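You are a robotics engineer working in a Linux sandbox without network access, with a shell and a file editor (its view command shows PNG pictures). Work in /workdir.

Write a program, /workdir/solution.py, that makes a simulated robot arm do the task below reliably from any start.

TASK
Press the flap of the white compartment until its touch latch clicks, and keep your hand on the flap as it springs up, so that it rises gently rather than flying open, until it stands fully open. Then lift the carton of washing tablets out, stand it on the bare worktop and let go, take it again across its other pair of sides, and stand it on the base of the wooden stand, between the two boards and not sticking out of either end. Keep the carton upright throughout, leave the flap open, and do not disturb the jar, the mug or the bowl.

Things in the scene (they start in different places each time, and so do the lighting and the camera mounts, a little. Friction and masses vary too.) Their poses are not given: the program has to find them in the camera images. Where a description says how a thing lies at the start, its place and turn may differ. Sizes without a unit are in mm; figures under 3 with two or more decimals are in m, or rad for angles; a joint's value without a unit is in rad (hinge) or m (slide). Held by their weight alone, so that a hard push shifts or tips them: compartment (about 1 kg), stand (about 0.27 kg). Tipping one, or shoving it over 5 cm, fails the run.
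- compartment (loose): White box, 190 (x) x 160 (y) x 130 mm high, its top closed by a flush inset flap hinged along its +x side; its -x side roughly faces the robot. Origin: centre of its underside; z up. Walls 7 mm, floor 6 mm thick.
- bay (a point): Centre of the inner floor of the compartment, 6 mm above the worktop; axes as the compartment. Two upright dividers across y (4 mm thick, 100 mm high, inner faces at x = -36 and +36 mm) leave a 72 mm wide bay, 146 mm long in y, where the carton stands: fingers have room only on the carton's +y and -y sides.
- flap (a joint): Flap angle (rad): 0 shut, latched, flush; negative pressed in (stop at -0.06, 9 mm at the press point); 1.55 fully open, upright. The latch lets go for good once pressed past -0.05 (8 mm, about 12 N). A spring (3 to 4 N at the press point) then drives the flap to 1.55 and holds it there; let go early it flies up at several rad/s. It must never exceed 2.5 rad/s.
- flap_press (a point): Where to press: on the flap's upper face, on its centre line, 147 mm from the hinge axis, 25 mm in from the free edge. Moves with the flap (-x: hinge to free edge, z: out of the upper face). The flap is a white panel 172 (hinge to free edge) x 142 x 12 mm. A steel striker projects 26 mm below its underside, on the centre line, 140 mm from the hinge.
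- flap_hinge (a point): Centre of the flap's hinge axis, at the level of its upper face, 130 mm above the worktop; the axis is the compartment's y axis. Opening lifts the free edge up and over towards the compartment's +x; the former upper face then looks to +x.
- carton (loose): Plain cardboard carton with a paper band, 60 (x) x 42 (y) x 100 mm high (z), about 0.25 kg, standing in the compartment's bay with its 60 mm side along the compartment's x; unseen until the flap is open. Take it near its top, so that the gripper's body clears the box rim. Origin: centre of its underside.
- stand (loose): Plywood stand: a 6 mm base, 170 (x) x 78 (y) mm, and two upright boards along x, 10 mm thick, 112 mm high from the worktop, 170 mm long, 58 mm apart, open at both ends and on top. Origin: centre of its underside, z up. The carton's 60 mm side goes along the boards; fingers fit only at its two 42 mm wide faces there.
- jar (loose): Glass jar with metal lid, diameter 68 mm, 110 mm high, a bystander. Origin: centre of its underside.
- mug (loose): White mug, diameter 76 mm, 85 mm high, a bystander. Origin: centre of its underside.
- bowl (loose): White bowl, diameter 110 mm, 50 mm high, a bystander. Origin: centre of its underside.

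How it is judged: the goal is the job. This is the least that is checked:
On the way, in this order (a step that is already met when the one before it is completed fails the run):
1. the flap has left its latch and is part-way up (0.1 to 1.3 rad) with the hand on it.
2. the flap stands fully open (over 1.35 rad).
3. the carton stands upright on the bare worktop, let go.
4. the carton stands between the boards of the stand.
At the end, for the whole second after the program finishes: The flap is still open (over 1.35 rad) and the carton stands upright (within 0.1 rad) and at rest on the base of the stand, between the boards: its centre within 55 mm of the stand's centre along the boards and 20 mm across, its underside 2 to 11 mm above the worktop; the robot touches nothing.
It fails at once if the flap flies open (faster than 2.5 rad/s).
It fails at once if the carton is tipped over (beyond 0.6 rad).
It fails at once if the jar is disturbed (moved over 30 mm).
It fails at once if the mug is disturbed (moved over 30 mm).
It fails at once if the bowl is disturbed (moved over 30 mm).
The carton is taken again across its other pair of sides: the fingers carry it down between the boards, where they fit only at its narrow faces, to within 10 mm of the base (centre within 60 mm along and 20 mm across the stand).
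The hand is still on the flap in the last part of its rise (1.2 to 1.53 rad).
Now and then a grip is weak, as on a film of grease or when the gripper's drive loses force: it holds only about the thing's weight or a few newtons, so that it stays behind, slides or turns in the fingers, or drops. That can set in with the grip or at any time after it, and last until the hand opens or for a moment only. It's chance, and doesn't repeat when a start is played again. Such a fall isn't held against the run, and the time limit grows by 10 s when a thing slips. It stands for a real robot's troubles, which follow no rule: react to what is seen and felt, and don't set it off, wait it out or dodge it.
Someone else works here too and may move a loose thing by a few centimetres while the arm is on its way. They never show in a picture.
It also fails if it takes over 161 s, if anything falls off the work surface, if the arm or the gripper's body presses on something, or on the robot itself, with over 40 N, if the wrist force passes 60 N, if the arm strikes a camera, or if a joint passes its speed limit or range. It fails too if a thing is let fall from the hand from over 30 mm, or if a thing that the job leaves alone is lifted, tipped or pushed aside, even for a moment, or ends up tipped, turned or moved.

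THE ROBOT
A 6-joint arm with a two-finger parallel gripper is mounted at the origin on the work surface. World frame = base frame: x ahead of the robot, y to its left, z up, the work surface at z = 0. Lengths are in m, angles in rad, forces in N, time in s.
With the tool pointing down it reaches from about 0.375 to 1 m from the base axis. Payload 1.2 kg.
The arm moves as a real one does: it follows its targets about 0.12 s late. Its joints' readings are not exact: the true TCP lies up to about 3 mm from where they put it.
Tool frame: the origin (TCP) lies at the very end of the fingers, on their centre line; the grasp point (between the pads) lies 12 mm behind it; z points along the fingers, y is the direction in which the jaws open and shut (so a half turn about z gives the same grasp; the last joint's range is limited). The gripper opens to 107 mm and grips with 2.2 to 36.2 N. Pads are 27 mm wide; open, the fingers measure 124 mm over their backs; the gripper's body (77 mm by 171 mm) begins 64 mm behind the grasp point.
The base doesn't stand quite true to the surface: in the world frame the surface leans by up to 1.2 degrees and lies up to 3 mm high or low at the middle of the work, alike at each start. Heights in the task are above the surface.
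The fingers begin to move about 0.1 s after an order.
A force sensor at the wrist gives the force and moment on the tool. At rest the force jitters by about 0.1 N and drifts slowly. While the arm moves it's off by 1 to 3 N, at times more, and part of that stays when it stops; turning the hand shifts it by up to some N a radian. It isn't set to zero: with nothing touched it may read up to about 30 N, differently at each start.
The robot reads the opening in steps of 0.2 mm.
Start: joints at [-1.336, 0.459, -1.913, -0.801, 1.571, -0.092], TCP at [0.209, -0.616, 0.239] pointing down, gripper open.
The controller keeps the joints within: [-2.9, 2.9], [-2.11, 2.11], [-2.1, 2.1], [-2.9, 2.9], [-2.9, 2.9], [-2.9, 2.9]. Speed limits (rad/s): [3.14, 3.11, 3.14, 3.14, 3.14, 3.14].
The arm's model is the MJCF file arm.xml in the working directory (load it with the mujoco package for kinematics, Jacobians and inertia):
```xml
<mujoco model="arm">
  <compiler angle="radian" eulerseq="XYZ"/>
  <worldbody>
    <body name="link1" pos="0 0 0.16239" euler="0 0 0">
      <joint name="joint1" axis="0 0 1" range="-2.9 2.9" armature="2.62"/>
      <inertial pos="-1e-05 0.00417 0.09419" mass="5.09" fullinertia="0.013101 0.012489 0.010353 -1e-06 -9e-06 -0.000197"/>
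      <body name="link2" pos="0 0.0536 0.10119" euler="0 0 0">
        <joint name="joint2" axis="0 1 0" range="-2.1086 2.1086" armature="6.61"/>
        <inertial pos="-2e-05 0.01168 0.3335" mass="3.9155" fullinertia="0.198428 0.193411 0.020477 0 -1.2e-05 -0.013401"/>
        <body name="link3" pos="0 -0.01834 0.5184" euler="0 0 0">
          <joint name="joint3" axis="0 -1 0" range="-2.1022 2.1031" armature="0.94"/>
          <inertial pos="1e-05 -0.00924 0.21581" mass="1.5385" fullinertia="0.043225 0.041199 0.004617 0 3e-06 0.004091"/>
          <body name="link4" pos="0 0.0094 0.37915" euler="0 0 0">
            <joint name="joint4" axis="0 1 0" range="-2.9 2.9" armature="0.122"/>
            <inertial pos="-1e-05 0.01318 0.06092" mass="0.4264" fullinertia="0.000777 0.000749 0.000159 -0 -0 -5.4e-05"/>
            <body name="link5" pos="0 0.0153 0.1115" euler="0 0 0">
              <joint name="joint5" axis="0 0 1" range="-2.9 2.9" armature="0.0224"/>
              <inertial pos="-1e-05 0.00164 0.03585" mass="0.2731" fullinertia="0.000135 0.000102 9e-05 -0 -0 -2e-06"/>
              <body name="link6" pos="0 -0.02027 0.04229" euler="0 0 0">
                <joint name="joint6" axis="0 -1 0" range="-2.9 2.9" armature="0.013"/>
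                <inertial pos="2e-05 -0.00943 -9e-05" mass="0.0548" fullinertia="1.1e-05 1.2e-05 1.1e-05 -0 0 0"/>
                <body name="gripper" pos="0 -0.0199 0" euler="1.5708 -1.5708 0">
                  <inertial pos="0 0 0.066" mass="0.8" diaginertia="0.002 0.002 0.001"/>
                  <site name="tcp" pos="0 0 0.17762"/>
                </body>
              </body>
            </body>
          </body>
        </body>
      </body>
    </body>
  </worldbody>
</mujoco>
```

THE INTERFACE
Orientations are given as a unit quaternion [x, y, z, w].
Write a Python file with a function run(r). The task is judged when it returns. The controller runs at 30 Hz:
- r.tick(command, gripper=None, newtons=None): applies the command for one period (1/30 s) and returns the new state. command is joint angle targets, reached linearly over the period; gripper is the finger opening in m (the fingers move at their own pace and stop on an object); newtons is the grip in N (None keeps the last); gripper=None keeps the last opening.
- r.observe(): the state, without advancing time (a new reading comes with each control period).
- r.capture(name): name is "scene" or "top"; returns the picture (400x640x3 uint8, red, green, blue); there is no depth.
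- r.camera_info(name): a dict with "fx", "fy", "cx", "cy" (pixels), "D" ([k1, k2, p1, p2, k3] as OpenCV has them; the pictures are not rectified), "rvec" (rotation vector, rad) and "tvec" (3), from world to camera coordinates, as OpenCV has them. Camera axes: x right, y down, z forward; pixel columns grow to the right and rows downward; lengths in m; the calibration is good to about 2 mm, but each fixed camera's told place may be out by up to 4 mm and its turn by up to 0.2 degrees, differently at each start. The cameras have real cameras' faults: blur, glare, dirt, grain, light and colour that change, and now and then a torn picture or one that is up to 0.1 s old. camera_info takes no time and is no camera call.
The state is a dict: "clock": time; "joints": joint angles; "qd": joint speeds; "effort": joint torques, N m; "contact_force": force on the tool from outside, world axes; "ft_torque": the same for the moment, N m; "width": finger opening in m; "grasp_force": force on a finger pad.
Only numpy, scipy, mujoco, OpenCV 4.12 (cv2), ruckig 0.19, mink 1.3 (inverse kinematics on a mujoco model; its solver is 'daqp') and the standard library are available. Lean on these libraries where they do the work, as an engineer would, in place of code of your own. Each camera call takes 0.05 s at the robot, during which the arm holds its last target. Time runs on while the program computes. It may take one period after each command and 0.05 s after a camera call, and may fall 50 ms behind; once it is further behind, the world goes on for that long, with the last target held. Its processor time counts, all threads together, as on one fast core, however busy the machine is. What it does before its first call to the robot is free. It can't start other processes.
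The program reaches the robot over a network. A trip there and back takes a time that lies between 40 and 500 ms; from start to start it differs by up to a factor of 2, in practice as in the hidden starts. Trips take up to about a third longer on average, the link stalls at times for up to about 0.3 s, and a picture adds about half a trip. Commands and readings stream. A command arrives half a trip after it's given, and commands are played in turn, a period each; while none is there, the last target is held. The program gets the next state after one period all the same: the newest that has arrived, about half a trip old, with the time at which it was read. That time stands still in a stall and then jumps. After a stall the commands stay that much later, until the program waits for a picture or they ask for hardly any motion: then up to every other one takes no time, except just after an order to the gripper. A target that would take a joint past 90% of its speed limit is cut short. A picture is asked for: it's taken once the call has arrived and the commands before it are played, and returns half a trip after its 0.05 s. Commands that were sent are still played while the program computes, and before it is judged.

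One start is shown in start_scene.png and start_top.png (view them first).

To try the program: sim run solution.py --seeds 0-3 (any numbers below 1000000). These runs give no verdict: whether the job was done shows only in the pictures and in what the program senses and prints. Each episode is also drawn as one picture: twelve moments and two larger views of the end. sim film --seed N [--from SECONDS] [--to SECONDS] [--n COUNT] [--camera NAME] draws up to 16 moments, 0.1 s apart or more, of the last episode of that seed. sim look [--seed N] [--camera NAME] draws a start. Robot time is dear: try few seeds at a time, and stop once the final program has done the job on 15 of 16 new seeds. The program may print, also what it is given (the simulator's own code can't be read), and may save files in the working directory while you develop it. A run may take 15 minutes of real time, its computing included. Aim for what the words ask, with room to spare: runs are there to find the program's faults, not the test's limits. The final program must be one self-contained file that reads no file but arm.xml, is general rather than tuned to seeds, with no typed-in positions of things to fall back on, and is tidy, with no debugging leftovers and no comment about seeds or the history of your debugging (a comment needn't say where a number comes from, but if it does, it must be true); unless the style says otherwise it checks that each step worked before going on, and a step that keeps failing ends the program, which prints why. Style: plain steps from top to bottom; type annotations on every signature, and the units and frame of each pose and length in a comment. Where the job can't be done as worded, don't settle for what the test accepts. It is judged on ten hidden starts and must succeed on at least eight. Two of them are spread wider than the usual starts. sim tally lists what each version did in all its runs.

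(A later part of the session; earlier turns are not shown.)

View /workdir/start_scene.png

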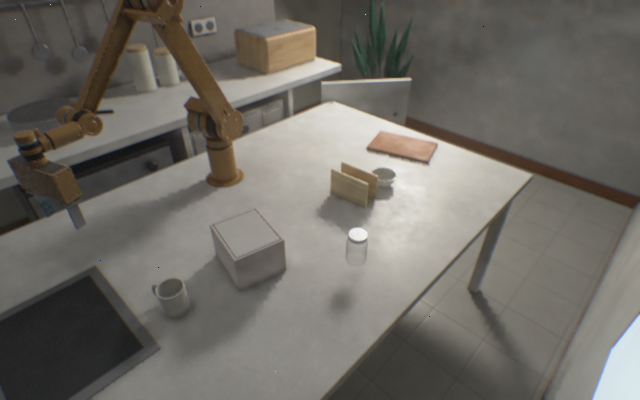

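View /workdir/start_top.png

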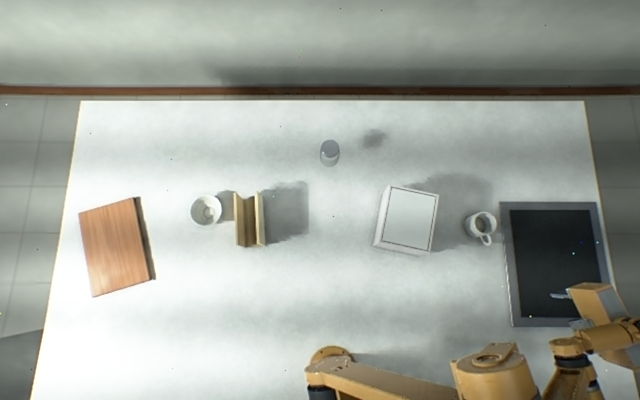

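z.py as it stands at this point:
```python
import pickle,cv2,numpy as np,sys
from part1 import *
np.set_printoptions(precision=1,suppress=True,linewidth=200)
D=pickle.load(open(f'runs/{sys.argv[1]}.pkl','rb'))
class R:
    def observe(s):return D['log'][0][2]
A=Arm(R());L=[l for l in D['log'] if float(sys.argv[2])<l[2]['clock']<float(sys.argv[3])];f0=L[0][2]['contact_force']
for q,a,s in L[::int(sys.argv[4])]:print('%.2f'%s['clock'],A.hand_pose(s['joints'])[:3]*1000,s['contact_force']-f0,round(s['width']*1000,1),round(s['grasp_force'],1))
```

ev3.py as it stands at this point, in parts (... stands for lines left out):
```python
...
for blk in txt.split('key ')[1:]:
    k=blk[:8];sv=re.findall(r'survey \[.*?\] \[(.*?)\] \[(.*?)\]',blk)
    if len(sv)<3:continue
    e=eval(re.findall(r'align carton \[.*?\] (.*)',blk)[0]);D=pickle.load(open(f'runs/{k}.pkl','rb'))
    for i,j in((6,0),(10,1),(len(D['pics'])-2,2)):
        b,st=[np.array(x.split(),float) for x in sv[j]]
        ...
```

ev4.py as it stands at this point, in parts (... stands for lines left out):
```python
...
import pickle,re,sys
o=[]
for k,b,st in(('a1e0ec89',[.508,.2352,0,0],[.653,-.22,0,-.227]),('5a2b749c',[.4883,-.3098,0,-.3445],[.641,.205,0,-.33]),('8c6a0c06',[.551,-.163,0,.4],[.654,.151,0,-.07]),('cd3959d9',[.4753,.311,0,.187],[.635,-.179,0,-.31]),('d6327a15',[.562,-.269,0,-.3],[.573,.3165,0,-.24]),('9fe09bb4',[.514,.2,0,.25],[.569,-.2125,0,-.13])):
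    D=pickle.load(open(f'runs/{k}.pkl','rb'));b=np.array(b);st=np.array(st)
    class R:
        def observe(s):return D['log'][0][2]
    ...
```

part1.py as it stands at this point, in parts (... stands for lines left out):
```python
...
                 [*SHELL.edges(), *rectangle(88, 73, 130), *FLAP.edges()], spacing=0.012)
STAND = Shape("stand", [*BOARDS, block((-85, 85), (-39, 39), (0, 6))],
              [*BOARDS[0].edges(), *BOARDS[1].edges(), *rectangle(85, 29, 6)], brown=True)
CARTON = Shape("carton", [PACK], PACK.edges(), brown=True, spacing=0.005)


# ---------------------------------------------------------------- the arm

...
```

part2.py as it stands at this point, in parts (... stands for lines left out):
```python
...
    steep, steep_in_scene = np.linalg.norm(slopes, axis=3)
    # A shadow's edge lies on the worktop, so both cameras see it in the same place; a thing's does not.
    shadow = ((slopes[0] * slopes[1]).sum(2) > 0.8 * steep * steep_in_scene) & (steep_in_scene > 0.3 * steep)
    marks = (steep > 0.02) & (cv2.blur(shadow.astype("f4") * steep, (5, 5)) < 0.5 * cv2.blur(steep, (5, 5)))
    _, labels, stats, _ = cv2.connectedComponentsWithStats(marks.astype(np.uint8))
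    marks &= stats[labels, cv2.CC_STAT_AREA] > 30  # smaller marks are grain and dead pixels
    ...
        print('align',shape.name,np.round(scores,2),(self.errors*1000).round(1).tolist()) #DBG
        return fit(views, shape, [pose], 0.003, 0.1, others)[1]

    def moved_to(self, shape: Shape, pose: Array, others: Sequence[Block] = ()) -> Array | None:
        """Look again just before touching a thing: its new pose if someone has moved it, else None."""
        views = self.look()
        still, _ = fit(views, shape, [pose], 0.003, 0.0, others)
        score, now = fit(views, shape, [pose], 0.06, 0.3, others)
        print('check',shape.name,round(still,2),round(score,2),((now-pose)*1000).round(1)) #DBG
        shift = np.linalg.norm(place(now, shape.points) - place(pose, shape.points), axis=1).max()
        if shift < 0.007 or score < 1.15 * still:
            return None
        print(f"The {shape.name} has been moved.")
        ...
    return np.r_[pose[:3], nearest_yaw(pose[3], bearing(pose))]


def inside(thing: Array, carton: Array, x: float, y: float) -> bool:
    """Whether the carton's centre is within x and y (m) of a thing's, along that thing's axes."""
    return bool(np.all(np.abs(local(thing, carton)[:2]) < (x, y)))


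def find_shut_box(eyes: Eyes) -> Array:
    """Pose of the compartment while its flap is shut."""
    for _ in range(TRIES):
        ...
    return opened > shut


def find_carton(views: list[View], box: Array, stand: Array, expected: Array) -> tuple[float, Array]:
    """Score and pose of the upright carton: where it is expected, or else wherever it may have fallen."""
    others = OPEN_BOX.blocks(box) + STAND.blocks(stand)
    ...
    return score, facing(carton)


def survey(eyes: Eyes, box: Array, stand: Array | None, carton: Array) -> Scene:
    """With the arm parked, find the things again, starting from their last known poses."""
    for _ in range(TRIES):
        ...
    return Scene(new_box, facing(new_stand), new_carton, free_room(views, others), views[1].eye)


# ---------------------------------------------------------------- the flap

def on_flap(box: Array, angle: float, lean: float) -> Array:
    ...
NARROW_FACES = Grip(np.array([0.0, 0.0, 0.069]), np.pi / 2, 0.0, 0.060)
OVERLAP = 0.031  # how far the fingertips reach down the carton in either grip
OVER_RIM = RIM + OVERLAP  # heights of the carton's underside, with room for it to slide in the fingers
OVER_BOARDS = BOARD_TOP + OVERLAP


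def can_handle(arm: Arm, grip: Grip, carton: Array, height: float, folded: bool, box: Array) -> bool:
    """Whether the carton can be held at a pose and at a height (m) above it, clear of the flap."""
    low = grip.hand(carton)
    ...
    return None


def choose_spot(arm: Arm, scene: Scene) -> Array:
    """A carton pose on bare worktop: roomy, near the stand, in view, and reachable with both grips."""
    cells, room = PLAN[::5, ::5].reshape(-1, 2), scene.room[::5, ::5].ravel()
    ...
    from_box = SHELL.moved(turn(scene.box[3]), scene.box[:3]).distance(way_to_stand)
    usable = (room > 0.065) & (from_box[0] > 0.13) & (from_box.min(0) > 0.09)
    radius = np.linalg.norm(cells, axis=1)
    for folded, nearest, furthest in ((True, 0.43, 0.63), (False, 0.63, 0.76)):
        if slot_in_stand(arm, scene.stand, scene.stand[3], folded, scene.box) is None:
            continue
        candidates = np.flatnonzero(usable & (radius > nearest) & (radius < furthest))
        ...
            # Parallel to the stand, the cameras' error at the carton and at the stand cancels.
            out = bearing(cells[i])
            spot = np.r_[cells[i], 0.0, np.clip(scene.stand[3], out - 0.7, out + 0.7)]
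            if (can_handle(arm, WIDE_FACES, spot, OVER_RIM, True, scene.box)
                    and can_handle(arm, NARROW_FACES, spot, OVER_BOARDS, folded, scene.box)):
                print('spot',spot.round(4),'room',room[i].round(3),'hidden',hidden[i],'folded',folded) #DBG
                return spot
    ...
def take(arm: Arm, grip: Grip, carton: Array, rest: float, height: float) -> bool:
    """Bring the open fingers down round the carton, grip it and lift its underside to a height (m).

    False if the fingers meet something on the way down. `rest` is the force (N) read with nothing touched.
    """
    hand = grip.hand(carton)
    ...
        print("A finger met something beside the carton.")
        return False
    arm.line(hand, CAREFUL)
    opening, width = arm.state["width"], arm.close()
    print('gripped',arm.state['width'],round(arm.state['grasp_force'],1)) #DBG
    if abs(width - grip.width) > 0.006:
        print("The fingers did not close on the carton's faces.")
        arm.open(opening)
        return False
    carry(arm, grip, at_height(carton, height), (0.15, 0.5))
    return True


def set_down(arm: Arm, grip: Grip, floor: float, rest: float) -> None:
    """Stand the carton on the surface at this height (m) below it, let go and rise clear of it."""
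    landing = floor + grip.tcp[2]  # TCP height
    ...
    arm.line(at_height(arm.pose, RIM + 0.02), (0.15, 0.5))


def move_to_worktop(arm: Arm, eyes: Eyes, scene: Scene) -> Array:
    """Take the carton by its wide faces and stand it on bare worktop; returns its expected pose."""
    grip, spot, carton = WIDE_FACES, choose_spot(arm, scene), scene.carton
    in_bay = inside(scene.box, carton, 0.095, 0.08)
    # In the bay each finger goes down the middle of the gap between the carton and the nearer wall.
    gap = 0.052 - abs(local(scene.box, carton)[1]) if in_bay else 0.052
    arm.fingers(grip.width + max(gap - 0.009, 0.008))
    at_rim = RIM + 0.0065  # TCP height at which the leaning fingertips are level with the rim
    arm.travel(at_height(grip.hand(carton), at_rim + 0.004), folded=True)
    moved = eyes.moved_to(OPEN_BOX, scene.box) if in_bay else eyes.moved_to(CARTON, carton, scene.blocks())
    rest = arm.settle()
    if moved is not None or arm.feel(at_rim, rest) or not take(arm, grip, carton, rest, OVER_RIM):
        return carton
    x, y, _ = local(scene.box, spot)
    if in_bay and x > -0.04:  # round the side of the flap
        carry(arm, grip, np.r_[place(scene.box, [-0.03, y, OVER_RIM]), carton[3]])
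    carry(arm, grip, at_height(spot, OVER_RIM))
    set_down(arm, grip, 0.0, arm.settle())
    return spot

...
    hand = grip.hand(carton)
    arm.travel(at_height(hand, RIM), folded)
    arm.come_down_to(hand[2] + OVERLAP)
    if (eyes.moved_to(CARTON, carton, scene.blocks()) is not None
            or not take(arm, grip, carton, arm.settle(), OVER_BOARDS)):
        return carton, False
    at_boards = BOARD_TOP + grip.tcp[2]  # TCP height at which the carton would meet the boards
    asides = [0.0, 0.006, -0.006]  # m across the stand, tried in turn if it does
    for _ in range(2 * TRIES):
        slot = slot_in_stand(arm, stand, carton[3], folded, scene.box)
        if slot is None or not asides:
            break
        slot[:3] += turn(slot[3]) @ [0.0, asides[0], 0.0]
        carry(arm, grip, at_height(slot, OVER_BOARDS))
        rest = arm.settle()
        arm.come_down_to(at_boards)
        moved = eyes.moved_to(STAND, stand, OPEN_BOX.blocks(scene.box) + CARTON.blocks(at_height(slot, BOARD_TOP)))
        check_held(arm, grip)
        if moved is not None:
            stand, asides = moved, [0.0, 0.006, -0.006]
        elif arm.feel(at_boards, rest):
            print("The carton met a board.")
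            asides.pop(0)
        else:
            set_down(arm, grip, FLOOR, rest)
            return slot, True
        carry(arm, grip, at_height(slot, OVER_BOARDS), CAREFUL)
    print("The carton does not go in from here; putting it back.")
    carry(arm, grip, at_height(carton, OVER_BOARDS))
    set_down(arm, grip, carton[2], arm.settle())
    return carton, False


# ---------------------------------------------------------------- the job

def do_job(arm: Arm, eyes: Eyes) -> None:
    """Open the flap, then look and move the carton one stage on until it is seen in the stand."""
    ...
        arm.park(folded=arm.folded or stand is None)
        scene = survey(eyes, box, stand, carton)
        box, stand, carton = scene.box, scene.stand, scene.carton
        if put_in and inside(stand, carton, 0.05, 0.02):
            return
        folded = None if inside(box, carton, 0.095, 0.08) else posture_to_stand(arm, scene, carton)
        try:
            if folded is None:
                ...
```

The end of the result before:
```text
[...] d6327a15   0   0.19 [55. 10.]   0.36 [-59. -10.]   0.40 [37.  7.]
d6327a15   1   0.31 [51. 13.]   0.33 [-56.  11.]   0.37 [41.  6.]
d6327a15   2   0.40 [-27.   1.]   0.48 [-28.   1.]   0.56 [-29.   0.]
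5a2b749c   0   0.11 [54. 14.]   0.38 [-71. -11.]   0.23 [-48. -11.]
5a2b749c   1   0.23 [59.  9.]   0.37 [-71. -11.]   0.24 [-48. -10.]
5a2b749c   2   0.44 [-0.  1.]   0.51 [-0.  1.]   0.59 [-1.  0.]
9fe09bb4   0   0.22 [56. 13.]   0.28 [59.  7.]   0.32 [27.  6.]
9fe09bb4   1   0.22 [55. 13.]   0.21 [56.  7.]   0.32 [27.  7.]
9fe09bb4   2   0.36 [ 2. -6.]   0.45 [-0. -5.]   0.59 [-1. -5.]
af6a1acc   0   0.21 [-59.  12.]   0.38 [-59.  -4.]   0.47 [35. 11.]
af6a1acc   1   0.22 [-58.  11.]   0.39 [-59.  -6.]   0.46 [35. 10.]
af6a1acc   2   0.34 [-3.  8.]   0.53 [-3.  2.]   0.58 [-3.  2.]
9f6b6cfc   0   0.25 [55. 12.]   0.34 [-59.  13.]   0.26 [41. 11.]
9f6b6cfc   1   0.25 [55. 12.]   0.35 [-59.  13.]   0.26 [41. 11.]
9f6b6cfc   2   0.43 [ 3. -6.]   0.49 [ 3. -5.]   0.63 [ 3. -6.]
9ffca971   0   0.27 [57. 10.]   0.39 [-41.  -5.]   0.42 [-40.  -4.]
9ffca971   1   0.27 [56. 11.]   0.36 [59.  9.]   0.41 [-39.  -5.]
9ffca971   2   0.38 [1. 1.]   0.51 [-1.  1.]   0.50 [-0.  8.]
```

```bash
cd /workdir; cat > z.py <<'E'
exec(open('part1.py').read()+open('part2.py').read())
import pickle,re
txt=open('out.txt').read()
TOPF=Shape("carton",[PACK],rectangle(30,21,100),spacing=.004)
def dr(v,items,p,R=30,Z=6):
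    c=v.project(p).round();im=cv2.getRectSubPix(v.im,(2*R+1,2*R+1),tuple(map(float,c)))
    im=cv2.resize(np.clip(im*(150/np.median(im)),0,255).astype('u1'),None,fx=Z,fy=Z,interpolation=2)[...,::-1].copy()
    for sh,pose,col in items:
        P=place(pose,sh.points);P=P[~np.any([b.hides(P,v.eye) for b in sh.blocks(pose)],0)]
        for u in (v.project(P)-c+R+.5)*Z-.5:cv2.circle(im,tuple(np.round(u*16).astype(int)),14,col,-1,cv2.LINE_AA,4)
    return im
o=[]
for blk in txt.split('key ')[1:]:
    k=blk[:8]
    if k not in('9fe09bb4','9f6b6cfc','af6a1acc','cd3959d9'):continue
    sv=re.findall(r'survey \[.*?\] \[(.*?)\] \[(.*?)\] \[(.*?)\]',blk);e=eval(re.findall(r'align carton \[.*?\] (.*)',blk)[0]);D=pickle.load(open(f'runs/{k}.pkl','rb'));row=[]
    for i,j in((10,1),(len(D['pics'])-2,2)):
        b,st,c=[np.array(x.split(),float) for x in sv[j]]
        V=[View(D['info'][n],im,[]) for n,im,q,s in D['pics'][i:i+2]]
        for v,x,pp in zip(V,e,D['pics'][i:i+2]):v.error=np.array(x)/1000;v.im=pp[1]
        if j==1:
            c=fit(V,CARTON,[c],.006,.1)[1];row+=[dr(v,[(CARTON,c,(0,0,255))],c[:3]+[0,0,.05],20,9)[:366,:366] for v in V]
        else:
            c=fit(V,TOPF,[c],.009,.15,STAND.blocks(st))[1];row+=[dr(v,[(TOPF,c,(0,0,255)),(STAND,st,(255,0,0))],st[:3]+[0,0,.07]) for v in V]
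            print(k,[(local(st,fit([v],TOPF,[c],.006,.1,STAND.blocks(st))[1])*1000).round(1) for v in V],[(local(st,fit([v],STAND,[st],.009,.05)[1])*1000).round(1) for v in V])
    o.append(np.hstack(row))
cv2.imwrite('z.png',np.vstack(o))
E
python z.py
```

View /workdir/z.png

```text
cd3959d9 [array([-44.7,   6.3,   6. ]), array([-42.8,   8.5,   6. ])] [array([-1.6,  0. ,  0. ]), array([ 3.1, -1.6,  0. ])]
9fe09bb4 [array([-1.5, -0.2,  6. ]), array([ 2.2, -6.3,  6. ])] [array([-1.2,  1.4,  0. ]), array([ 3.3, -2.1,  0. ])]
af6a1acc [array([-2.7,  1.6,  6. ]), array([-2.4,  3.1,  6. ])] [array([ 1.4, -0.8,  0. ]), array([-0.8,  1.2,  0. ])]
9f6b6cfc [array([ 2.2, -6.3,  6. ]), array([ 4.6, -5.5,  6. ])] [array([-0.6,  0.9,  0. ]), array([ 2.2, -1.3,  0. ])]
```

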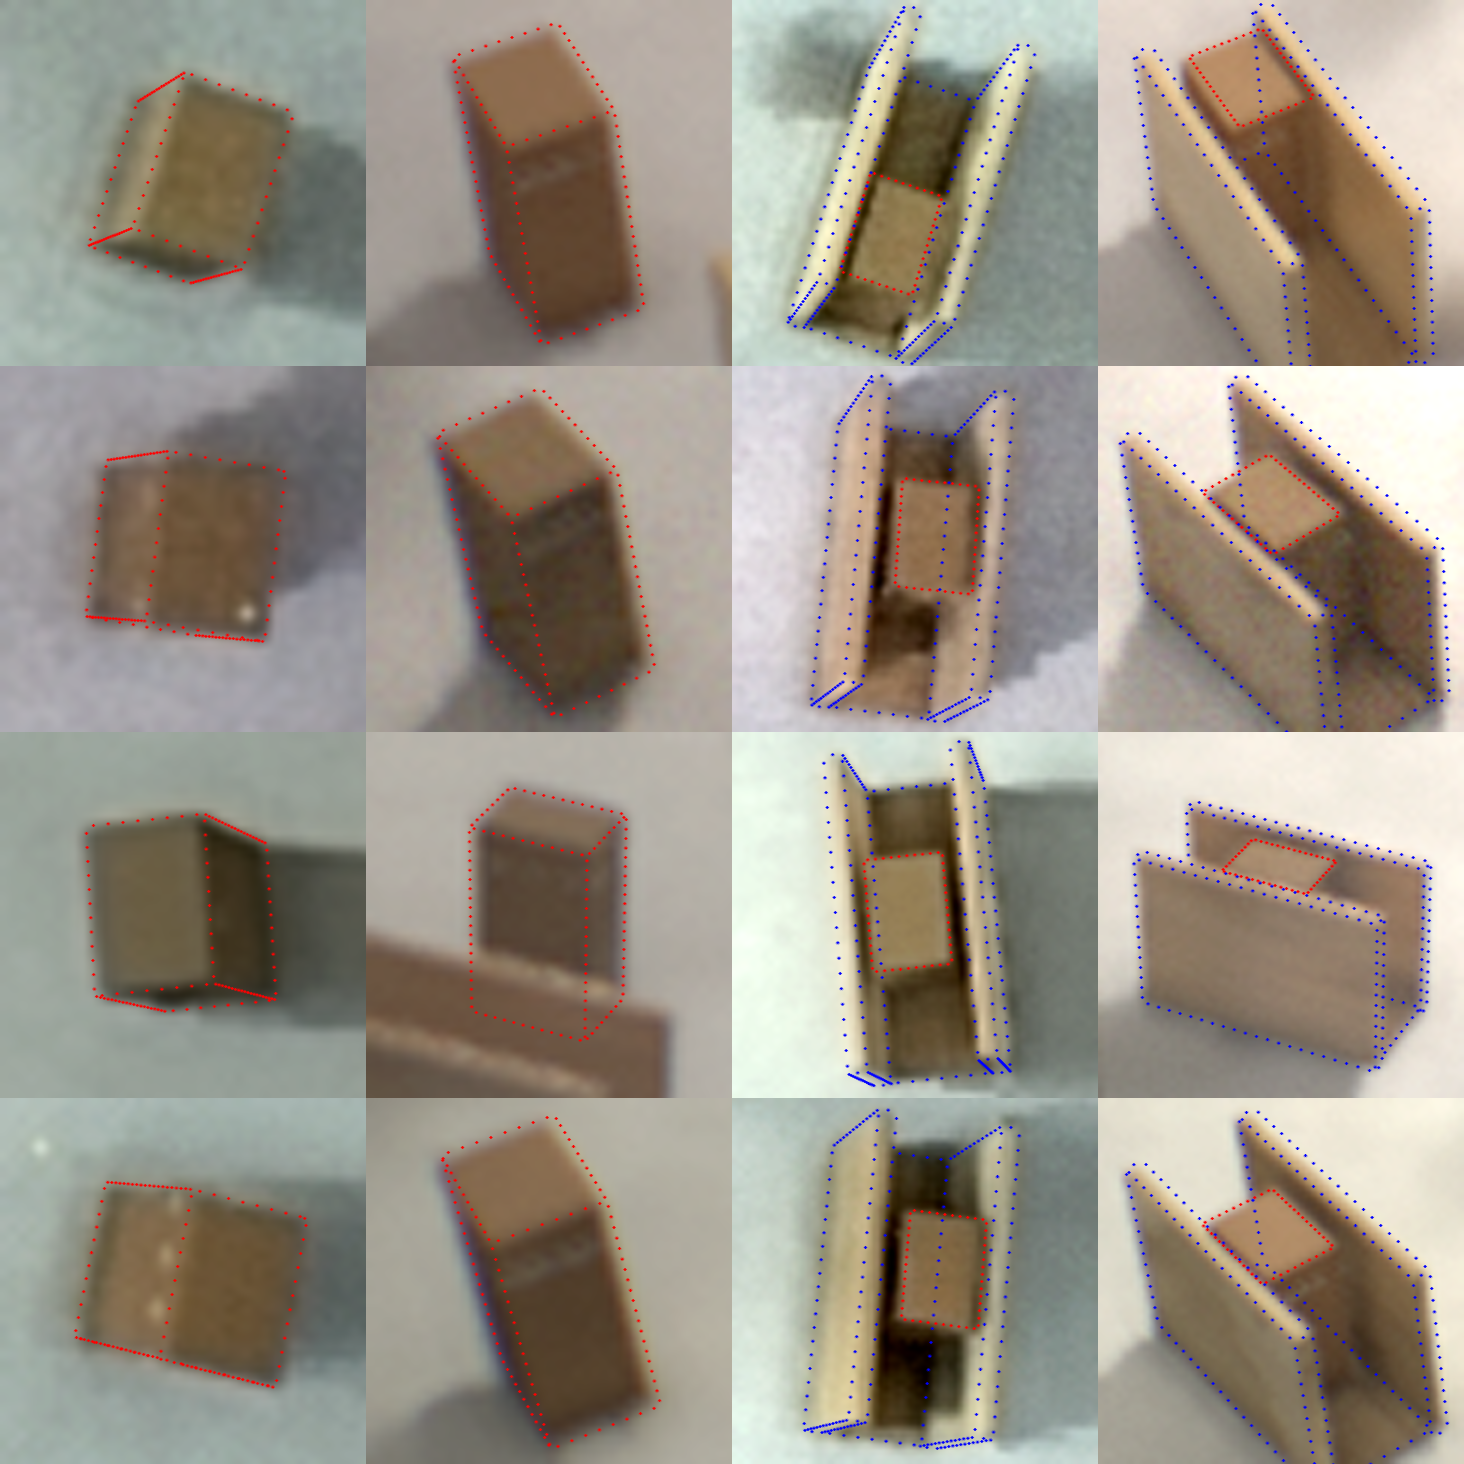

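```bash
cd /workdir; python - <<'E'
s=open('part1.py').read()
s=s.replace('''brown=True, spacing=0.005)
''','''brown=True, spacing=0.005)
CARTON_TOP = Shape("carton", [PACK], rectangle(30, 21, 100), spacing=0.004)  # all that shows between the boards
''')
open('part1.py','w').write(s)
s=open('part2.py').read()
s=s.replace("steep > 0.02)","steep > 0.017)")
s=s.replace("score < 1.15 * still","score < still + 0.02")
a=s.index("def find_carton");b=s.index("def survey")
s=s[:a]+'''def in_bay(box: Array, carton: Array) -> bool:
    return bool(np.all(np.abs(local(box, carton)[:2]) < (0.095, 0.08)))


def in_stand(stand: Array, carton: Array, along: float = 0.09) -> bool:
    """Whether the carton's centre is between the boards, within `along` (m) of their middle."""
    return bool(np.all(np.abs(local(stand, carton)[:2]) < (along, 0.02)))


def find_carton(views: list[View], box: Array, stand: Array, expected: Array) -> Array | None:
    """Pose of the upright carton: where it is expected, or else wherever it may have fallen."""
    others = OPEN_BOX.blocks(box) + STAND.blocks(stand)
    along_stand = [np.r_[place(stand, [x, 0, FLOOR]), stand[3]] for x in np.linspace(-0.07, 0.07, 8)]
    # Each search: shape, guesses, reach (m), swing (rad) and the least score that counts there.
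    searches = [(CARTON, [at_height(box, FLOOR)], 0.036, 0.35, 0.28),
                (CARTON, brown_guesses(views[0], 0.02, 4, others), 0.03, np.pi / 2, 0.42),
                (CARTON_TOP, along_stand, 0.009, 0.15, 0.45)]
    if in_stand(stand, expected):
        searches.insert(0, (CARTON_TOP, [expected], 0.006, 0.1, 0.35))
    elif not in_bay(box, expected):
        searches.insert(0, (CARTON, [at_height(expected, 0.0)], 0.048, 0.35, 0.42))
    for shape, guesses, reach, swing, least in searches:
        score, carton = fit(views, shape, guesses, reach, swing, others)
        print('  carton',round(score,2),least,carton.round(4),'-exp',(local(expected,carton)*1000).round(1),'in stand',(local(stand,carton)*1000).round(1)) #DBG
        if score > least:
            return facing(carton)
    return None


'''+s[b:]
a=s.index("def inside(");b=s.index("def find_shut_box")
s=s[:a]+s[b:]
a=s.index("def survey");b=s.index("# ---------------------------------------------------------------- the flap")
s=s[:a]+'''def find_stand(views: list[View], box: Array, last_seen: Array | None) -> Array | None:
    """Pose of the stand: near where it was last seen, or else at one of the brown patches."""
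    others = OPEN_BOX.blocks(box)
    score, stand = fit(views, STAND, [] if last_seen is None else [last_seen], 0.06, 0.3, others)
    if score < 0.4:
        _, guess = fit(views[:1], STAND, brown_guesses(views[0], 0.035, 3, others), 0.024, np.pi / 2)
        score, stand = fit(views, STAND, [guess], 0.015, 0.1, others)
    print('  stand',round(score,2),stand.round(4)) #DBG
    return facing(stand) if score > SEEN else None


def survey(eyes: Eyes, last_box: Array, last_stand: Array | None, expected_carton: Array) -> Scene:
    """With the arm parked, find the things again, starting from their last known poses."""
    for _ in range(TRIES):
        views = eyes.look()
        score, box = fit(views, OPEN_BOX, [last_box], 0.06, 0.3)
        print('survey box',round(score,2),box.round(4)) #DBG
        if score < SEEN:
            missing = "open compartment"
        elif (stand := find_stand(views, box, last_stand)) is None:
            missing = "stand"
        elif (carton := find_carton(views, box, stand, expected_carton)) is None:
            missing = "upright carton"
        else:
            break
    else:
        raise Failure(f"the {missing} is not to be seen")
    others = OPEN_BOX.blocks(box) + STAND.blocks(stand)
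    if carton[2] == 0.0:  # on the worktop, it ties the cameras together close to the stand
        carton = eyes.align(views, CARTON, carton, others)
        _, stand = fit(views, STAND, [stand], 0.012, 0.05, OPEN_BOX.blocks(box))
    return Scene(box, stand, carton, free_room(views, others), views[1].eye)


'''+s[b:]
s=s.replace('''Sequence[Block] = ()) -> Array | None:
        """Look again''','''Sequence[Block] = ()) -> Array | None:
        """Look again''')
a=s.index("def can_handle");b=s.index("def choose_spot")
s=s[:a]+'''def can_hold(arm: Arm, grip: Grip, carton: Array, heights: Sequence[float], folded: bool, box: Array) -> bool:
    """Whether the carton can be held at these heights (m), lowest first, with the arm clear of the flap."""
    hands = [grip.hand(at_height(carton, z)) for z in heights]
    if not arm.reaches(hands, folded):
        return False
    joints, flap = arm.solve(hands[0], folded), FLAP.moved(turn(box[3]), box[:3])
    rim = np.concatenate([np.linspace(a, b, 12) for a, b in flap.edges()])
    return joints is not None and min(part.distance(rim).min() for part in arm.blocks(joints)) > 0.02


def way_into_stand(arm: Arm, stand: Array, carton_yaw: float, folded: bool, box: Array) -> tuple[Array, Array] | None:
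    """The carton's poses above the boards and on the base, each as near their middle as can be reached.

    The folded wrist reaches further lower down, so the carton may go in at the near end and move along.
    """
    way = []
    for heights, furthest in (((BOARD_TOP, OVER_BOARDS), 0.07), ((FLOOR, FLOOR + OVERLAP), 0.03)):
        poses = (np.r_[place(stand, [along, 0.0, heights[0]]), nearest_yaw(stand[3], carton_yaw)]
                 for along in sorted(np.arange(-furthest, furthest + 0.001, 0.01), key=abs))
        way.append(next((pose for pose in poses if can_hold(arm, NARROW_FACES, pose, heights, folded, box)), None))
    entry, slot = way
    return None if entry is None or slot is None else (at_height(entry, OVER_BOARDS), slot)


def posture_to_stand(arm: Arm, scene: Scene) -> bool | None:
    """Whether to fold the wrist to take the carton from where it is into the stand; None if neither will do."""
    for folded in (True, False):
        if (can_hold(arm, NARROW_FACES, scene.carton, (scene.carton[2], OVER_BOARDS), folded, scene.box)
                and way_into_stand(arm, scene.stand, scene.carton[3], folded, scene.box) is not None):
            return folded
    return None


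'''+s[b:]
s=s.replace("if slot_in_stand(arm, scene.stand, scene.stand[3], folded, scene.box) is None:","if way_into_stand(arm, scene.stand, scene.stand[3], folded, scene.box) is None:")
s=s.replace("can_handle(arm, WIDE_FACES, spot, OVER_RIM,","can_hold(arm, WIDE_FACES, spot, (0.0, OVER_RIM),").replace("can_handle(arm, NARROW_FACES, spot, OVER_BOARDS,","can_hold(arm, NARROW_FACES, spot, (0.0, OVER_BOARDS),")
s=s.replace("((True, 0.43, 0.63), (False, 0.63, 0.76))","((True, 0.43, 0.6), (False, 0.64, 0.76))")
s=s.replace('''    opening, width = arm.state["width"], arm.close()
    print('gripped',arm.state['width'],round(arm.state['grasp_force'],1)) #DBG
    if abs(width - grip.width) > 0.006:
        print("The fingers did not close on the carton's faces.")
        arm.open(opening)
        return False
    carry(arm, grip, at_height(carton, height), (0.15, 0.5))
    return True
''','''    opening = arm.state["width"]
    for _ in range(2):
        width = arm.close()
        print('gripped',arm.state['width'],round(arm.state['grasp_force'],1)) #DBG
        if abs(width - grip.width) < 0.006 and arm.state["grasp_force"] > GRIP_FORCE / 2:
            carry(arm, grip, at_height(carton, height), (0.15, 0.5))
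            return True
        print("The fingers have no firm hold of the carton's faces.")
        arm.open(opening)
    return False
''').replace("False if the fingers meet something on the way down.","False if the fingers meet something or get no hold.")
a=s.index("def set_down");b=s.index("def move_to_worktop")
s=s[:a]+'''def set_down(arm: Arm, grip: Grip, carton: Array, rest: float) -> None:
    """Lower the carton to stand at a pose, let go and rise clear. `rest` is the force (N) read in the air."""
    # Pause where the fingertips would meet the top of a carton that has dropped on the way down.
    arm.line(grip.hand(at_height(carton, carton[2] + OVERLAP - 0.002)), CAREFUL)
    arm.settle()
    check_held(arm, grip)
    landing = grip.hand(carton)[2]
    arm.come_down_to(landing)
    if not arm.feel(landing, rest, depth=0.01):
        print("The carton slid in the fingers as it landed.")
    arm.open(grip.width + 0.03)
    arm.line(at_height(arm.pose, RIM + 0.02), (0.15, 0.5))


'''+s[b:]
s=s.replace("in_bay = inside(scene.box, carton, 0.095, 0.08)","boxed = in_bay(scene.box, carton)").replace("if in_bay else","if boxed else").replace("if in_bay and","if boxed and")
s=s.replace("set_down(arm, grip, 0.0, arm.settle())","set_down(arm, grip, spot, arm.settle())")
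a=s.index("    at_boards =");b=s.index("# ---------------------------------------------------------------- the job")
s=s[:a]+'''    at_boards = BOARD_TOP + grip.tcp[2]  # TCP height at which the carton would meet the boards
    knocks = 0
    for _ in range(2 * TRIES):
        way = way_into_stand(arm, stand, carton[3], folded, scene.box)
        if way is None or knocks == len(ASIDES):
            break
        entry, slot = (pose + np.r_[turn(stand[3]) @ [0.0, ASIDES[knocks], 0.0], 0.0] for pose in way)
        carry(arm, grip, entry)
        rest = arm.settle()
        arm.come_down_to(at_boards)
        moved = eyes.moved_to(STAND, stand, OPEN_BOX.blocks(scene.box) + CARTON.blocks(at_height(entry, BOARD_TOP)))
        check_held(arm, grip)
        print('entry',(local(stand,entry)*1000).round(1),'slot',(local(stand,slot)*1000).round(1)) #DBG
        if moved is not None:
            stand, knocks = moved, 0
        elif arm.feel(at_boards, rest):
            print("The carton met a board.")
            knocks += 1
        else:
            set_down(arm, grip, slot, rest)
            return slot, True
        carry(arm, grip, entry, CAREFUL)
    print("The carton does not go in from here; putting it back.")
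    carry(arm, grip, at_height(carton, OVER_BOARDS))
    set_down(arm, grip, carton, arm.settle())
    return carton, False


'''+s[b:]
s=s.replace("OVER_BOARDS = BOARD_TOP + OVERLAP\n","OVER_BOARDS = BOARD_TOP + OVERLAP\nASIDES = (0.0, 0.006, -0.006)  # m across the stand, tried in turn if the carton meets a board\n")
s=s.replace("inside(stand, carton, 0.05, 0.02)","in_stand(stand, carton, along=0.05)").replace("None if inside(box, carton, 0.095, 0.08) else posture_to_stand(arm, scene, carton)","None if in_bay(box, carton) else posture_to_stand(arm, scene)")
s=s.replace('''    if (eyes.moved_to(CARTON, carton, scene.blocks()) is not None
''','''    if (eyes.moved_to(CARTON_TOP if in_stand(stand, carton) else CARTON, carton, scene.blocks()) is not None
''')
open('part2.py','w').write(s)
E
cat part1.py part2.py wrap.py > dev.py; time sim run dev.py --seeds 4,10-16 > out2.txt; cut -c1-220 out2.txt | grep -v 'feel.* F -\?0\.'
```

```text
seed 4: ran (95.17 s, 2.57 s of it while the program computed)
  peaks (forces smoothed over 0.04 s; joint_speed as a share of its limit): {'wrist_N': 26.56, 'joint_speed': 0.63}
  printed:
    key a1e0ec89
    [0.0] shut box 0.67 [ 0.5095  0.235   0.     -0.002 ]
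    [0.0] align compartment [0.67 0.36] [[1.0, -1.2, 0.0], [-2.0, 2.3, 0.0]]
    [9.0] check compartment 0.42 0.42 [-0.5  0.   0.   8.8]
    [16.6] pressed 26.0 11.1
    [23.0] open/shut 0.57 0.34
    [30.4] survey box 0.58 [ 0.508   0.2352  0.     -0.002 ]
    [30.4]   stand 0.55 [ 0.653 -0.22   0.    -0.227]
    [30.4]   carton 0.53 0.28 [ 0.5105  0.2452  0.006  -0.002 ] -exp [2. 9. 0.] in stand [-243.5  421.2    6. ]
    [30.4] spot [ 0.44  -0.285  0.    -0.227] room 0.113 hidden False folded True
    [36.5] check open compartment 0.54 0.54 [0. 1. 0. 0.]
    [46.4] gripped 0.041989000000000005 12.9
    [58.4] feel 75.0 at -1.0 F 28.4
    [63.5] survey box 0.58 [ 0.508   0.2352  0.     -0.002 ]
    [63.5]   stand 0.55 [ 0.6535 -0.2195  0.     -0.2368]
    [63.5]   carton 0.6 0.42 [ 0.436  -0.2825  0.     -0.227 ] -exp [-4.5  1.5  0. ] in stand [-196.6 -112.3    0. ]
    [63.5] align carton [0.59 0.6 ] [[0.7, -1.3, 0.0], [-1.3, 2.7, 0.0]]
    [69.7] check carton 0.59 0.59 [-1.   0.5  0.   0. ]
    [76.1] gripped 0.059899 13.0
    [80.6] check stand 0.54 0.54 [-1.5  1.   0.  -9.8]
    [80.6] entry [-50.   0. 143.] slot [0. 0. 6.]
    [91.1] feel 75.0 at -0.4 F 15.3
    [93.1] Stopped: the hand cannot reach [ 0.652 -0.219  0.144  1.344  0.   ].
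seed 10: ran (100.41 s, 3.05 s of it while the program computed)
  peaks (forces smoothed over 0.04 s; joint_speed as a share of its limit): {'wrist_N': 27.13, 'joint_speed': 0.63}
  printed:
    key df75784d
    [0.0] shut box 0.68 [0.52  0.3   0.    0.118]
    [0.0] align compartment [0.68 0.31] [[-0.8, -1.7, 0.0], [1.7, 3.3, 0.0]]
    [9.0] check compartment 0.41 0.41 [ 0.  -0.5  0.   8.8]
    [16.7] pressed 25.3 10.5
    [22.9] open/shut 0.55 0.35
    [30.4] survey box 0.56 [0.5213 0.3007 0.     0.1092]
    [30.4]   stand 0.56 [ 0.4875 -0.337   0.      0.2219]
    [30.4]   carton 0.54 0.28 [0.5218 0.3097 0.006  0.1092] -exp [1.9 7.8 0. ] in stand [175.8 623.3   6. ]
    [30.4] spot [ 0.41   -0.15    0.      0.2219] room 0.11 hidden False folded True
    [36.8] check open compartment 0.48 0.48 [-0.5  0.5  0.   0. ]
    [46.5] gripped 0.041989000000000005 12.9
    [58.1] feel 75.0 at -1.0 F 25.3
    [63.3] survey box 0.56 [0.5213 0.3007 0.     0.1092]
    [63.3]   stand 0.56 [ 0.4875 -0.337   0.      0.2317]
    [63.3]   carton 0.58 0.42 [ 0.4095 -0.148   0.      0.2496] -exp [-0.   2.1  0. ] in stand [-32.5 201.9   0. ]
    [63.3] align carton [0.53 0.61] [[-1.0, -1.7, 0.0], [2.0, 3.3, 0.0]]
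    [69.8] check carton 0.61 0.61 [  0.5   0.5   0.  -27.8]
    [76.0] gripped 0.059899 13.0
    [80.6] check stand 0.55 0.55 [-1.5  1.   0.  -9.8]
    [80.6] entry [  0.   0. 143.] slot [0. 0. 6.]
    [90.7] feel 75.0 at -0.1 F 16.2
    [96.5] survey box 0.56 [0.5213 0.3007 0.     0.1092]
    [96.5]   stand 0.56 [ 0.487  -0.337   0.      0.2219]
    [96.5]   carton 0.6 0.35 [ 0.489  -0.3395  0.006   0.2872] -exp [ 0.9 -2.8  0. ] in stand [ 1.4 -2.9  6. ]
    [96.5] Done: the flap is open and the carton stands in the stand.
seed 11: stopped at 42.29 s: the arm or the gripper's body pressed on something with over 40 N (arm forearm on flap_c0) (42.29 s, 1.61 s of it while the program computed)
  peaks (forces smoothed over 0.04 s; joint_speed as a share of its limit): {'wrist_N': 24.85, 'joint_speed': 0.63}
  printed:
    key 6e353efa
    [0.0] shut box 0.53 [ 0.524   0.177   0.     -0.5933]
    [0.0] align compartment [0.53 0.39] [[-0.7, 1.5, 0.0], [1.3, -3.0, 0.0]]
    [8.2] check compartment 0.44 0.44 [ 2.  -1.5  0.  -8.8]
    [15.5] pressed 24.0 10.9
    [21.7] open/shut 0.5 0.34
    [28.6] survey box 0.53 [ 0.5277  0.172   0.     -0.6108]
    [28.6]   stand 0.49 [ 0.6035 -0.222   0.     -0.2543]
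    [28.6]   carton 0.53 0.28 [ 0.5267  0.172   0.006  -0.583 ] -exp [ 3.6 -1.8  0. ] in stand [-173.5  362.     6. ]
    [28.6] spot [ 0.335  -0.285   0.     -0.2543] room 0.11 hidden False folded True
    [34.2] check open compartment 0.49 0.49 [-1.5  1.   0.  -8.8]
seed 12: ran (91.63 s, 2.85 s of it while the program computed)
  peaks (forces smoothed over 0.04 s; joint_speed as a share of its limit): {'wrist_N': 24.37, 'joint_speed': 0.63}
  printed:
    key 21e1dbd7
    [0.0] shut box 0.71 [ 0.4615 -0.174   0.      0.0755]
    [0.0] align compartment [0.71 0.39] [[-2.0, 1.3, 0.0], [4.0, -2.7, 0.0]]
    [7.9] check compartment 0.46 0.46 [-0.5 -0.5  0.  -8.8]
    [15.0] pressed 24.1 10.9
    [21.3] open/shut 0.48 0.34
    [27.7] survey box 0.55 [ 0.463  -0.1763  0.      0.0755]
    [27.7]   stand 0.49 [ 0.6105  0.186   0.     -0.274 ]
    [27.7]   carton 0.52 0.28 [ 0.4675 -0.1853  0.006   0.02  ] -exp [  3.2 -10.3   0. ] in stand [ -37.2 -396.2    6. ]
    [27.7] spot [ 0.44   0.06   0.    -0.274] room 0.109 hidden False folded True
    [32.4] check open compartment 0.54 0.54 [-0.5  0.   0.   8.8]
    [41.5] gripped 0.042188 12.8
    [52.3] feel 75.0 at -0.7 F 20.8
    [57.8] survey box 0.55 [ 0.463  -0.1768  0.      0.0755]
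    [57.8]   stand 0.5 [ 0.6095  0.1865  0.     -0.2838]
    [57.8]   carton 0.58 0.42 [ 0.439   0.0595  0.     -0.3017] -exp [-0.8 -0.8  0. ] in stand [-128.1 -169.7    0. ]
    [57.8] align carton [0.58 0.59] [[-2.3, 2.3, 0.0], [4.7, -4.7, 0.0]]
    [63.7] check carton 0.57 0.57 [ 0.5 -0.5  0.   0. ]
    [69.2] gripped 0.059899 13.0
    [73.7] check stand 0.43 0.43 [  0.5  -0.5   0.  -19.6]
    [73.7] entry [  0.   0. 143.] slot [0. 0. 6.]
    [82.9] feel 75.0 at -0.0 F 15.0
    [88.4] survey box 0.53 [ 0.4625 -0.1748  0.      0.0755]
    [88.4]   stand 0.5 [ 0.6105  0.186   0.     -0.2838]
    [88.4]   carton 0.57 0.35 [ 0.6115  0.1805  0.006  -0.3115] -exp [ 2.5 -5.   0. ] in stand [ 2.5 -5.   6. ]
    [88.4] Done: the flap is open and the carton stands in the stand.
seed 13: ran (117.52 s, 3.72 s of it while the program computed)
  peaks (forces smoothed over 0.04 s; joint_speed as a share of its limit): {'wrist_N': 29.77, 'joint_speed': 0.63}; upsets: ['stand was moved 32 mm at 51.2 s']
  printed:
    key 1be5bc52
    [0.0] shut box 0.67 [ 0.521  -0.1495  0.      0.0404]
    [0.0] align compartment [0.67 0.42] [[0.3, 0.3, 0.0], [-0.7, -0.7, 0.0]]
    [8.3] check compartment 0.46 0.46 [-0.5  0.   0.   0. ]
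    [16.2] pressed 28.6 11.2
    [22.5] open/shut 0.51 0.31
    [29.6] survey box 0.52 [ 0.5227 -0.1528  0.      0.058 ]
    [29.6]   stand 0.54 [ 0.585   0.1455  0.     -0.3516]
    [29.6]   carton 0.51 0.28 [ 0.5242 -0.1523  0.006   0.058 ] -exp [ 3.4 -2.7  0. ] in stand [  45.5 -300.6    6. ]
    [29.6] spot [ 0.395   0.255   0.     -0.1267] room 0.11 hidden False folded True
    [34.9] check open compartment 0.51 0.51 [-1.  0.  0.  0.]
    [44.8] gripped 0.042387 12.8
    [56.0] feel 75.0 at -0.8 F 24.7
    [62.0] survey box 0.52 [ 0.5222 -0.1528  0.      0.058 ]
    [62.0]   stand 0.51 [ 0.5685  0.118   0.     -0.3516]
    [62.0]   carton 0.57 0.42 [ 0.394   0.2545  0.     -0.1545] -exp [-0.9 -0.6  0. ] in stand [-210.8   68.     0. ]
    [62.0] align carton [0.55 0.58] [[0.8, -0.2, 0.0], [-1.7, 0.3, 0.0]]
    [68.8] check carton 0.61 0.61 [ 0.   0.   0.  55.6]
    [75.0] gripped 0.059899 8.4
    [76.5] The carton slipped.
    [79.9] survey box 0.5 [ 0.5227 -0.1513  0.      0.0492]
    [79.9]   stand 0.5 [ 0.568   0.1185  0.     -0.3614]
    [79.9]   carton 0.57 0.42 [ 0.3935  0.2545  0.     -0.1545] -exp [0. 0. 0.] in stand [-211.3   65.5    0. ]
    [79.9] align carton [0.54 0.59] [[1.3, 0.0, 0.0], [-2.7, 0.0, 0.0]]
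    [86.8] check carton 0.6 0.6 [ 0.5  0.5  0.  27.8]
    [93.0] gripped 0.059899 13.0
    [97.6] check stand 0.48 0.48 [  1.   -3.5   0.  -19.6]
    [97.6] entry [  0.   0. 143.] slot [0. 0. 6.]
    [107.8] feel 75.0 at -0.3 F 19.2
    [113.5] survey box 0.51 [ 0.5232 -0.1518  0.      0.0492]
    [113.5]   stand 0.51 [ 0.5695  0.118   0.     -0.3418]
    [113.5]   carton 0.59 0.35 [ 0.57    0.1185  0.006  -0.3418] -exp [0.3 0.6 0. ] in stand [0.3 0.6 6. ]
    [113.5] Done: the flap is open and the carton stands in the stand.
seed 14: ran (91.66 s, 2.94 s of it while the program computed)
  peaks (forces smoothed over 0.04 s; joint_speed as a share of its limit): {'wrist_N': 21.13, 'joint_speed': 0.63}
  printed:
    key 3b3bdc03
    [0.0] shut box 0.65 [ 0.6135 -0.1225  0.      0.2117]
    [0.0] align compartment [0.65 0.45] [[0.5, -0.3, 0.0], [-1.0, 0.7, 0.0]]
    [7.9] check compartment 0.5 0.5 [-0.5 -0.5  0.   0. ]
    [15.0] pressed 20.0 10.4
    [21.2] open/shut 0.52 0.36
    [28.0] survey box 0.55 [ 0.614  -0.1252  0.      0.2204]
    [28.0]   stand 0.52 [0.629  0.145  0.     0.1548]
    [28.0]   carton 0.52 0.28 [ 0.6085 -0.1152  0.006   0.1927] -exp [-2.9  7.8  0. ] in stand [ -60.4 -253.9    6. ]
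    [28.0] spot [0.455  0.27   0.     0.1548] room 0.119 hidden False folded True
    [32.9] check open compartment 0.5 0.5 [ 0.  -0.5  0.   0. ]
    [41.3] gripped 0.041989000000000005 12.9
    [51.9] feel 75.0 at -0.4 F 16.7
    [57.7] survey box 0.56 [ 0.614  -0.1247  0.      0.2204]
    [57.7]   stand 0.53 [0.629 0.145 0.    0.145]
    [57.7]   carton 0.58 0.42 [0.457  0.2715 0.     0.1548] -exp [2.2 1.2 0. ] in stand [-151.9  150.     0. ]
    [57.7] align carton [0.54 0.61] [[0.3, 0.2, 0.0], [-0.7, -0.3, 0.0]]
    [63.9] check carton 0.65 0.65 [-1.   1.5  0.  55.6]
    [69.2] gripped 0.059899 13.0
    [73.5] check stand 0.5 0.49 [ 0.5  0.5  0.  49. ]
    [73.5] entry [-10.  -0. 143.] slot [0. 0. 6.]
    [82.6] feel 75.0 at -0.3 F 13.9
    [88.4] survey box 0.55 [ 0.6135 -0.1247  0.      0.2292]
    [88.4]   stand 0.55 [0.6305 0.145  0.     0.1646]
    [88.4]   carton 0.61 0.35 [0.6255 0.145  0.006  0.145 ] -exp [-3.9  1.1  0. ] in stand [-4.9  0.8  6. ]
    [88.4] Done: the flap is open and the carton stands in the stand.
seed 15: stopped at 46.29 s: the arm or the gripper's body pressed on something with over 40 N (arm forearm on flap_c0) (46.29 s, 1.85 s of it while the program computed)
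  peaks (forces smoothed over 0.04 s; joint_speed as a share of its limit): {'wrist_N': 25.27, 'joint_speed': 0.63}
  printed:
    key 91b0680b
    [0.0] shut box 0.68 [ 0.5055  0.293   0.     -0.422 ]
    [0.0] align compartment [0.68 0.27] [[0.0, 0.0, 0.0], [0.0, 0.0, 0.0]]
    [8.9] check compartment 0.4 0.4 [1.  0.  0.  8.8]
    [16.9] pressed 24.0 10.8
    [23.2] open/shut 0.56 0.35
    [30.6] survey box 0.53 [ 0.507  0.292  0.    -0.422]
    [30.6]   stand 0.53 [ 0.486  -0.2825  0.     -0.122 ]
    [30.6]   carton 0.53 0.28 [ 0.513   0.298   0.006  -0.3942] -exp [5.  7.2 0. ] in stand [-43.9 579.5   6. ]
    [30.6] spot [ 0.56  -0.12   0.    -0.122] room 0.116 hidden False folded True
    [36.9] check open compartment 0.51 0.51 [ 0.5 -0.5  0.  26.3]
seed 16: ran (97.34 s, 2.82 s of it while the program computed)
  peaks (forces smoothed over 0.04 s; joint_speed as a share of its limit): {'wrist_N': 27.17, 'joint_speed': 0.63}; upsets: ['stand was moved 20 mm at 50.2 s']
  printed:
    key 43ed1f8c
    [0.0] shut box 0.68 [ 0.4465 -0.208   0.      0.0829]
    [0.0] align compartment [0.68 0.36] [[-2.8, -2.8, 0.0], [5.7, 5.7, 0.0]]
    [8.1] check compartment 0.39 0.39 [-1.  -1.   0.  -8.8]
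    [15.7] pressed 26.7 11.3
    [22.0] open/shut 0.43 0.26
    [28.8] survey box 0.54 [ 0.4498 -0.2062  0.      0.0829]
    [28.8]   stand 0.44 [0.629  0.1385 0.     0.2268]
    [28.8]   carton 0.53 0.28 [ 0.4518 -0.2102  0.006   0.0551] -exp [ 2.1 -5.2  0. ] in stand [-251.  -299.9    6. ]
    [28.8] spot [0.44   0.24   0.     0.2268] room 0.111 hidden False folded True
    [33.9] check open compartment 0.49 0.49 [ 0.  -1.   0.   8.8]
    [43.3] gripped 0.041989000000000005 13.0
    [55.1] feel 75.0 at -0.4 F 25.3
    [60.9] survey box 0.53 [ 0.4498 -0.2062  0.      0.0829]
    [60.9]   stand 0.45 [0.6485 0.135  0.     0.2072]
    [60.9]   carton 0.54 0.42 [0.4385 0.2355 0.     0.199 ] -exp [-2.5 -4.   0. ] in stand [-184.8  141.5    0. ]
    [60.9] align carton [0.59 0.51] [[-1.8, -2.2, 0.0], [3.7, 4.3, 0.0]]
    [67.4] check carton 0.5 0.5 [-1.   2.5  0.  55.6]
    [73.3] gripped 0.060098000000000006 12.9
    [77.8] check stand 0.37 0.37 [ 0.  -1.   0.  19.6]
    [77.8] entry [-30.   0. 143.] slot [0. 0. 6.]
    [87.8] feel 75.0 at -0.3 F 15.2
    [93.8] survey box 0.52 [ 0.4503 -0.2062  0.      0.0917]
    [93.8]   stand 0.45 [0.65   0.135  0.     0.2366]
    [93.8]   carton 0.49 0.35 [0.6485 0.1345 0.006  0.1238] -exp [-1.8 -1.2  0. ] in stand [-1.6 -0.1  6. ]
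    [93.8] Done: the flap is open and the carton stands in the stand.
seed 4 drawn, picture: /workdir/pics/film_36_4.png
seed 10 drawn, picture: /workdir/pics/film_36_10.png
seed 11 drawn, picture: /workdir/pics/film_36_11.png
seed 12 drawn, picture: /workdir/pics/film_36_12.png
seed 13 drawn, picture: /workdir/pics/film_36_13.png
seed 14 drawn, picture: /workdir/pics/film_36_14.png
seed 15 drawn, picture: /workdir/pics/film_36_15.png
seed 16 drawn, picture: /workdir/pics/film_36_16.png
8 run

real	3m13.381s
user	0m0.052s
sys	0m0.012s
```

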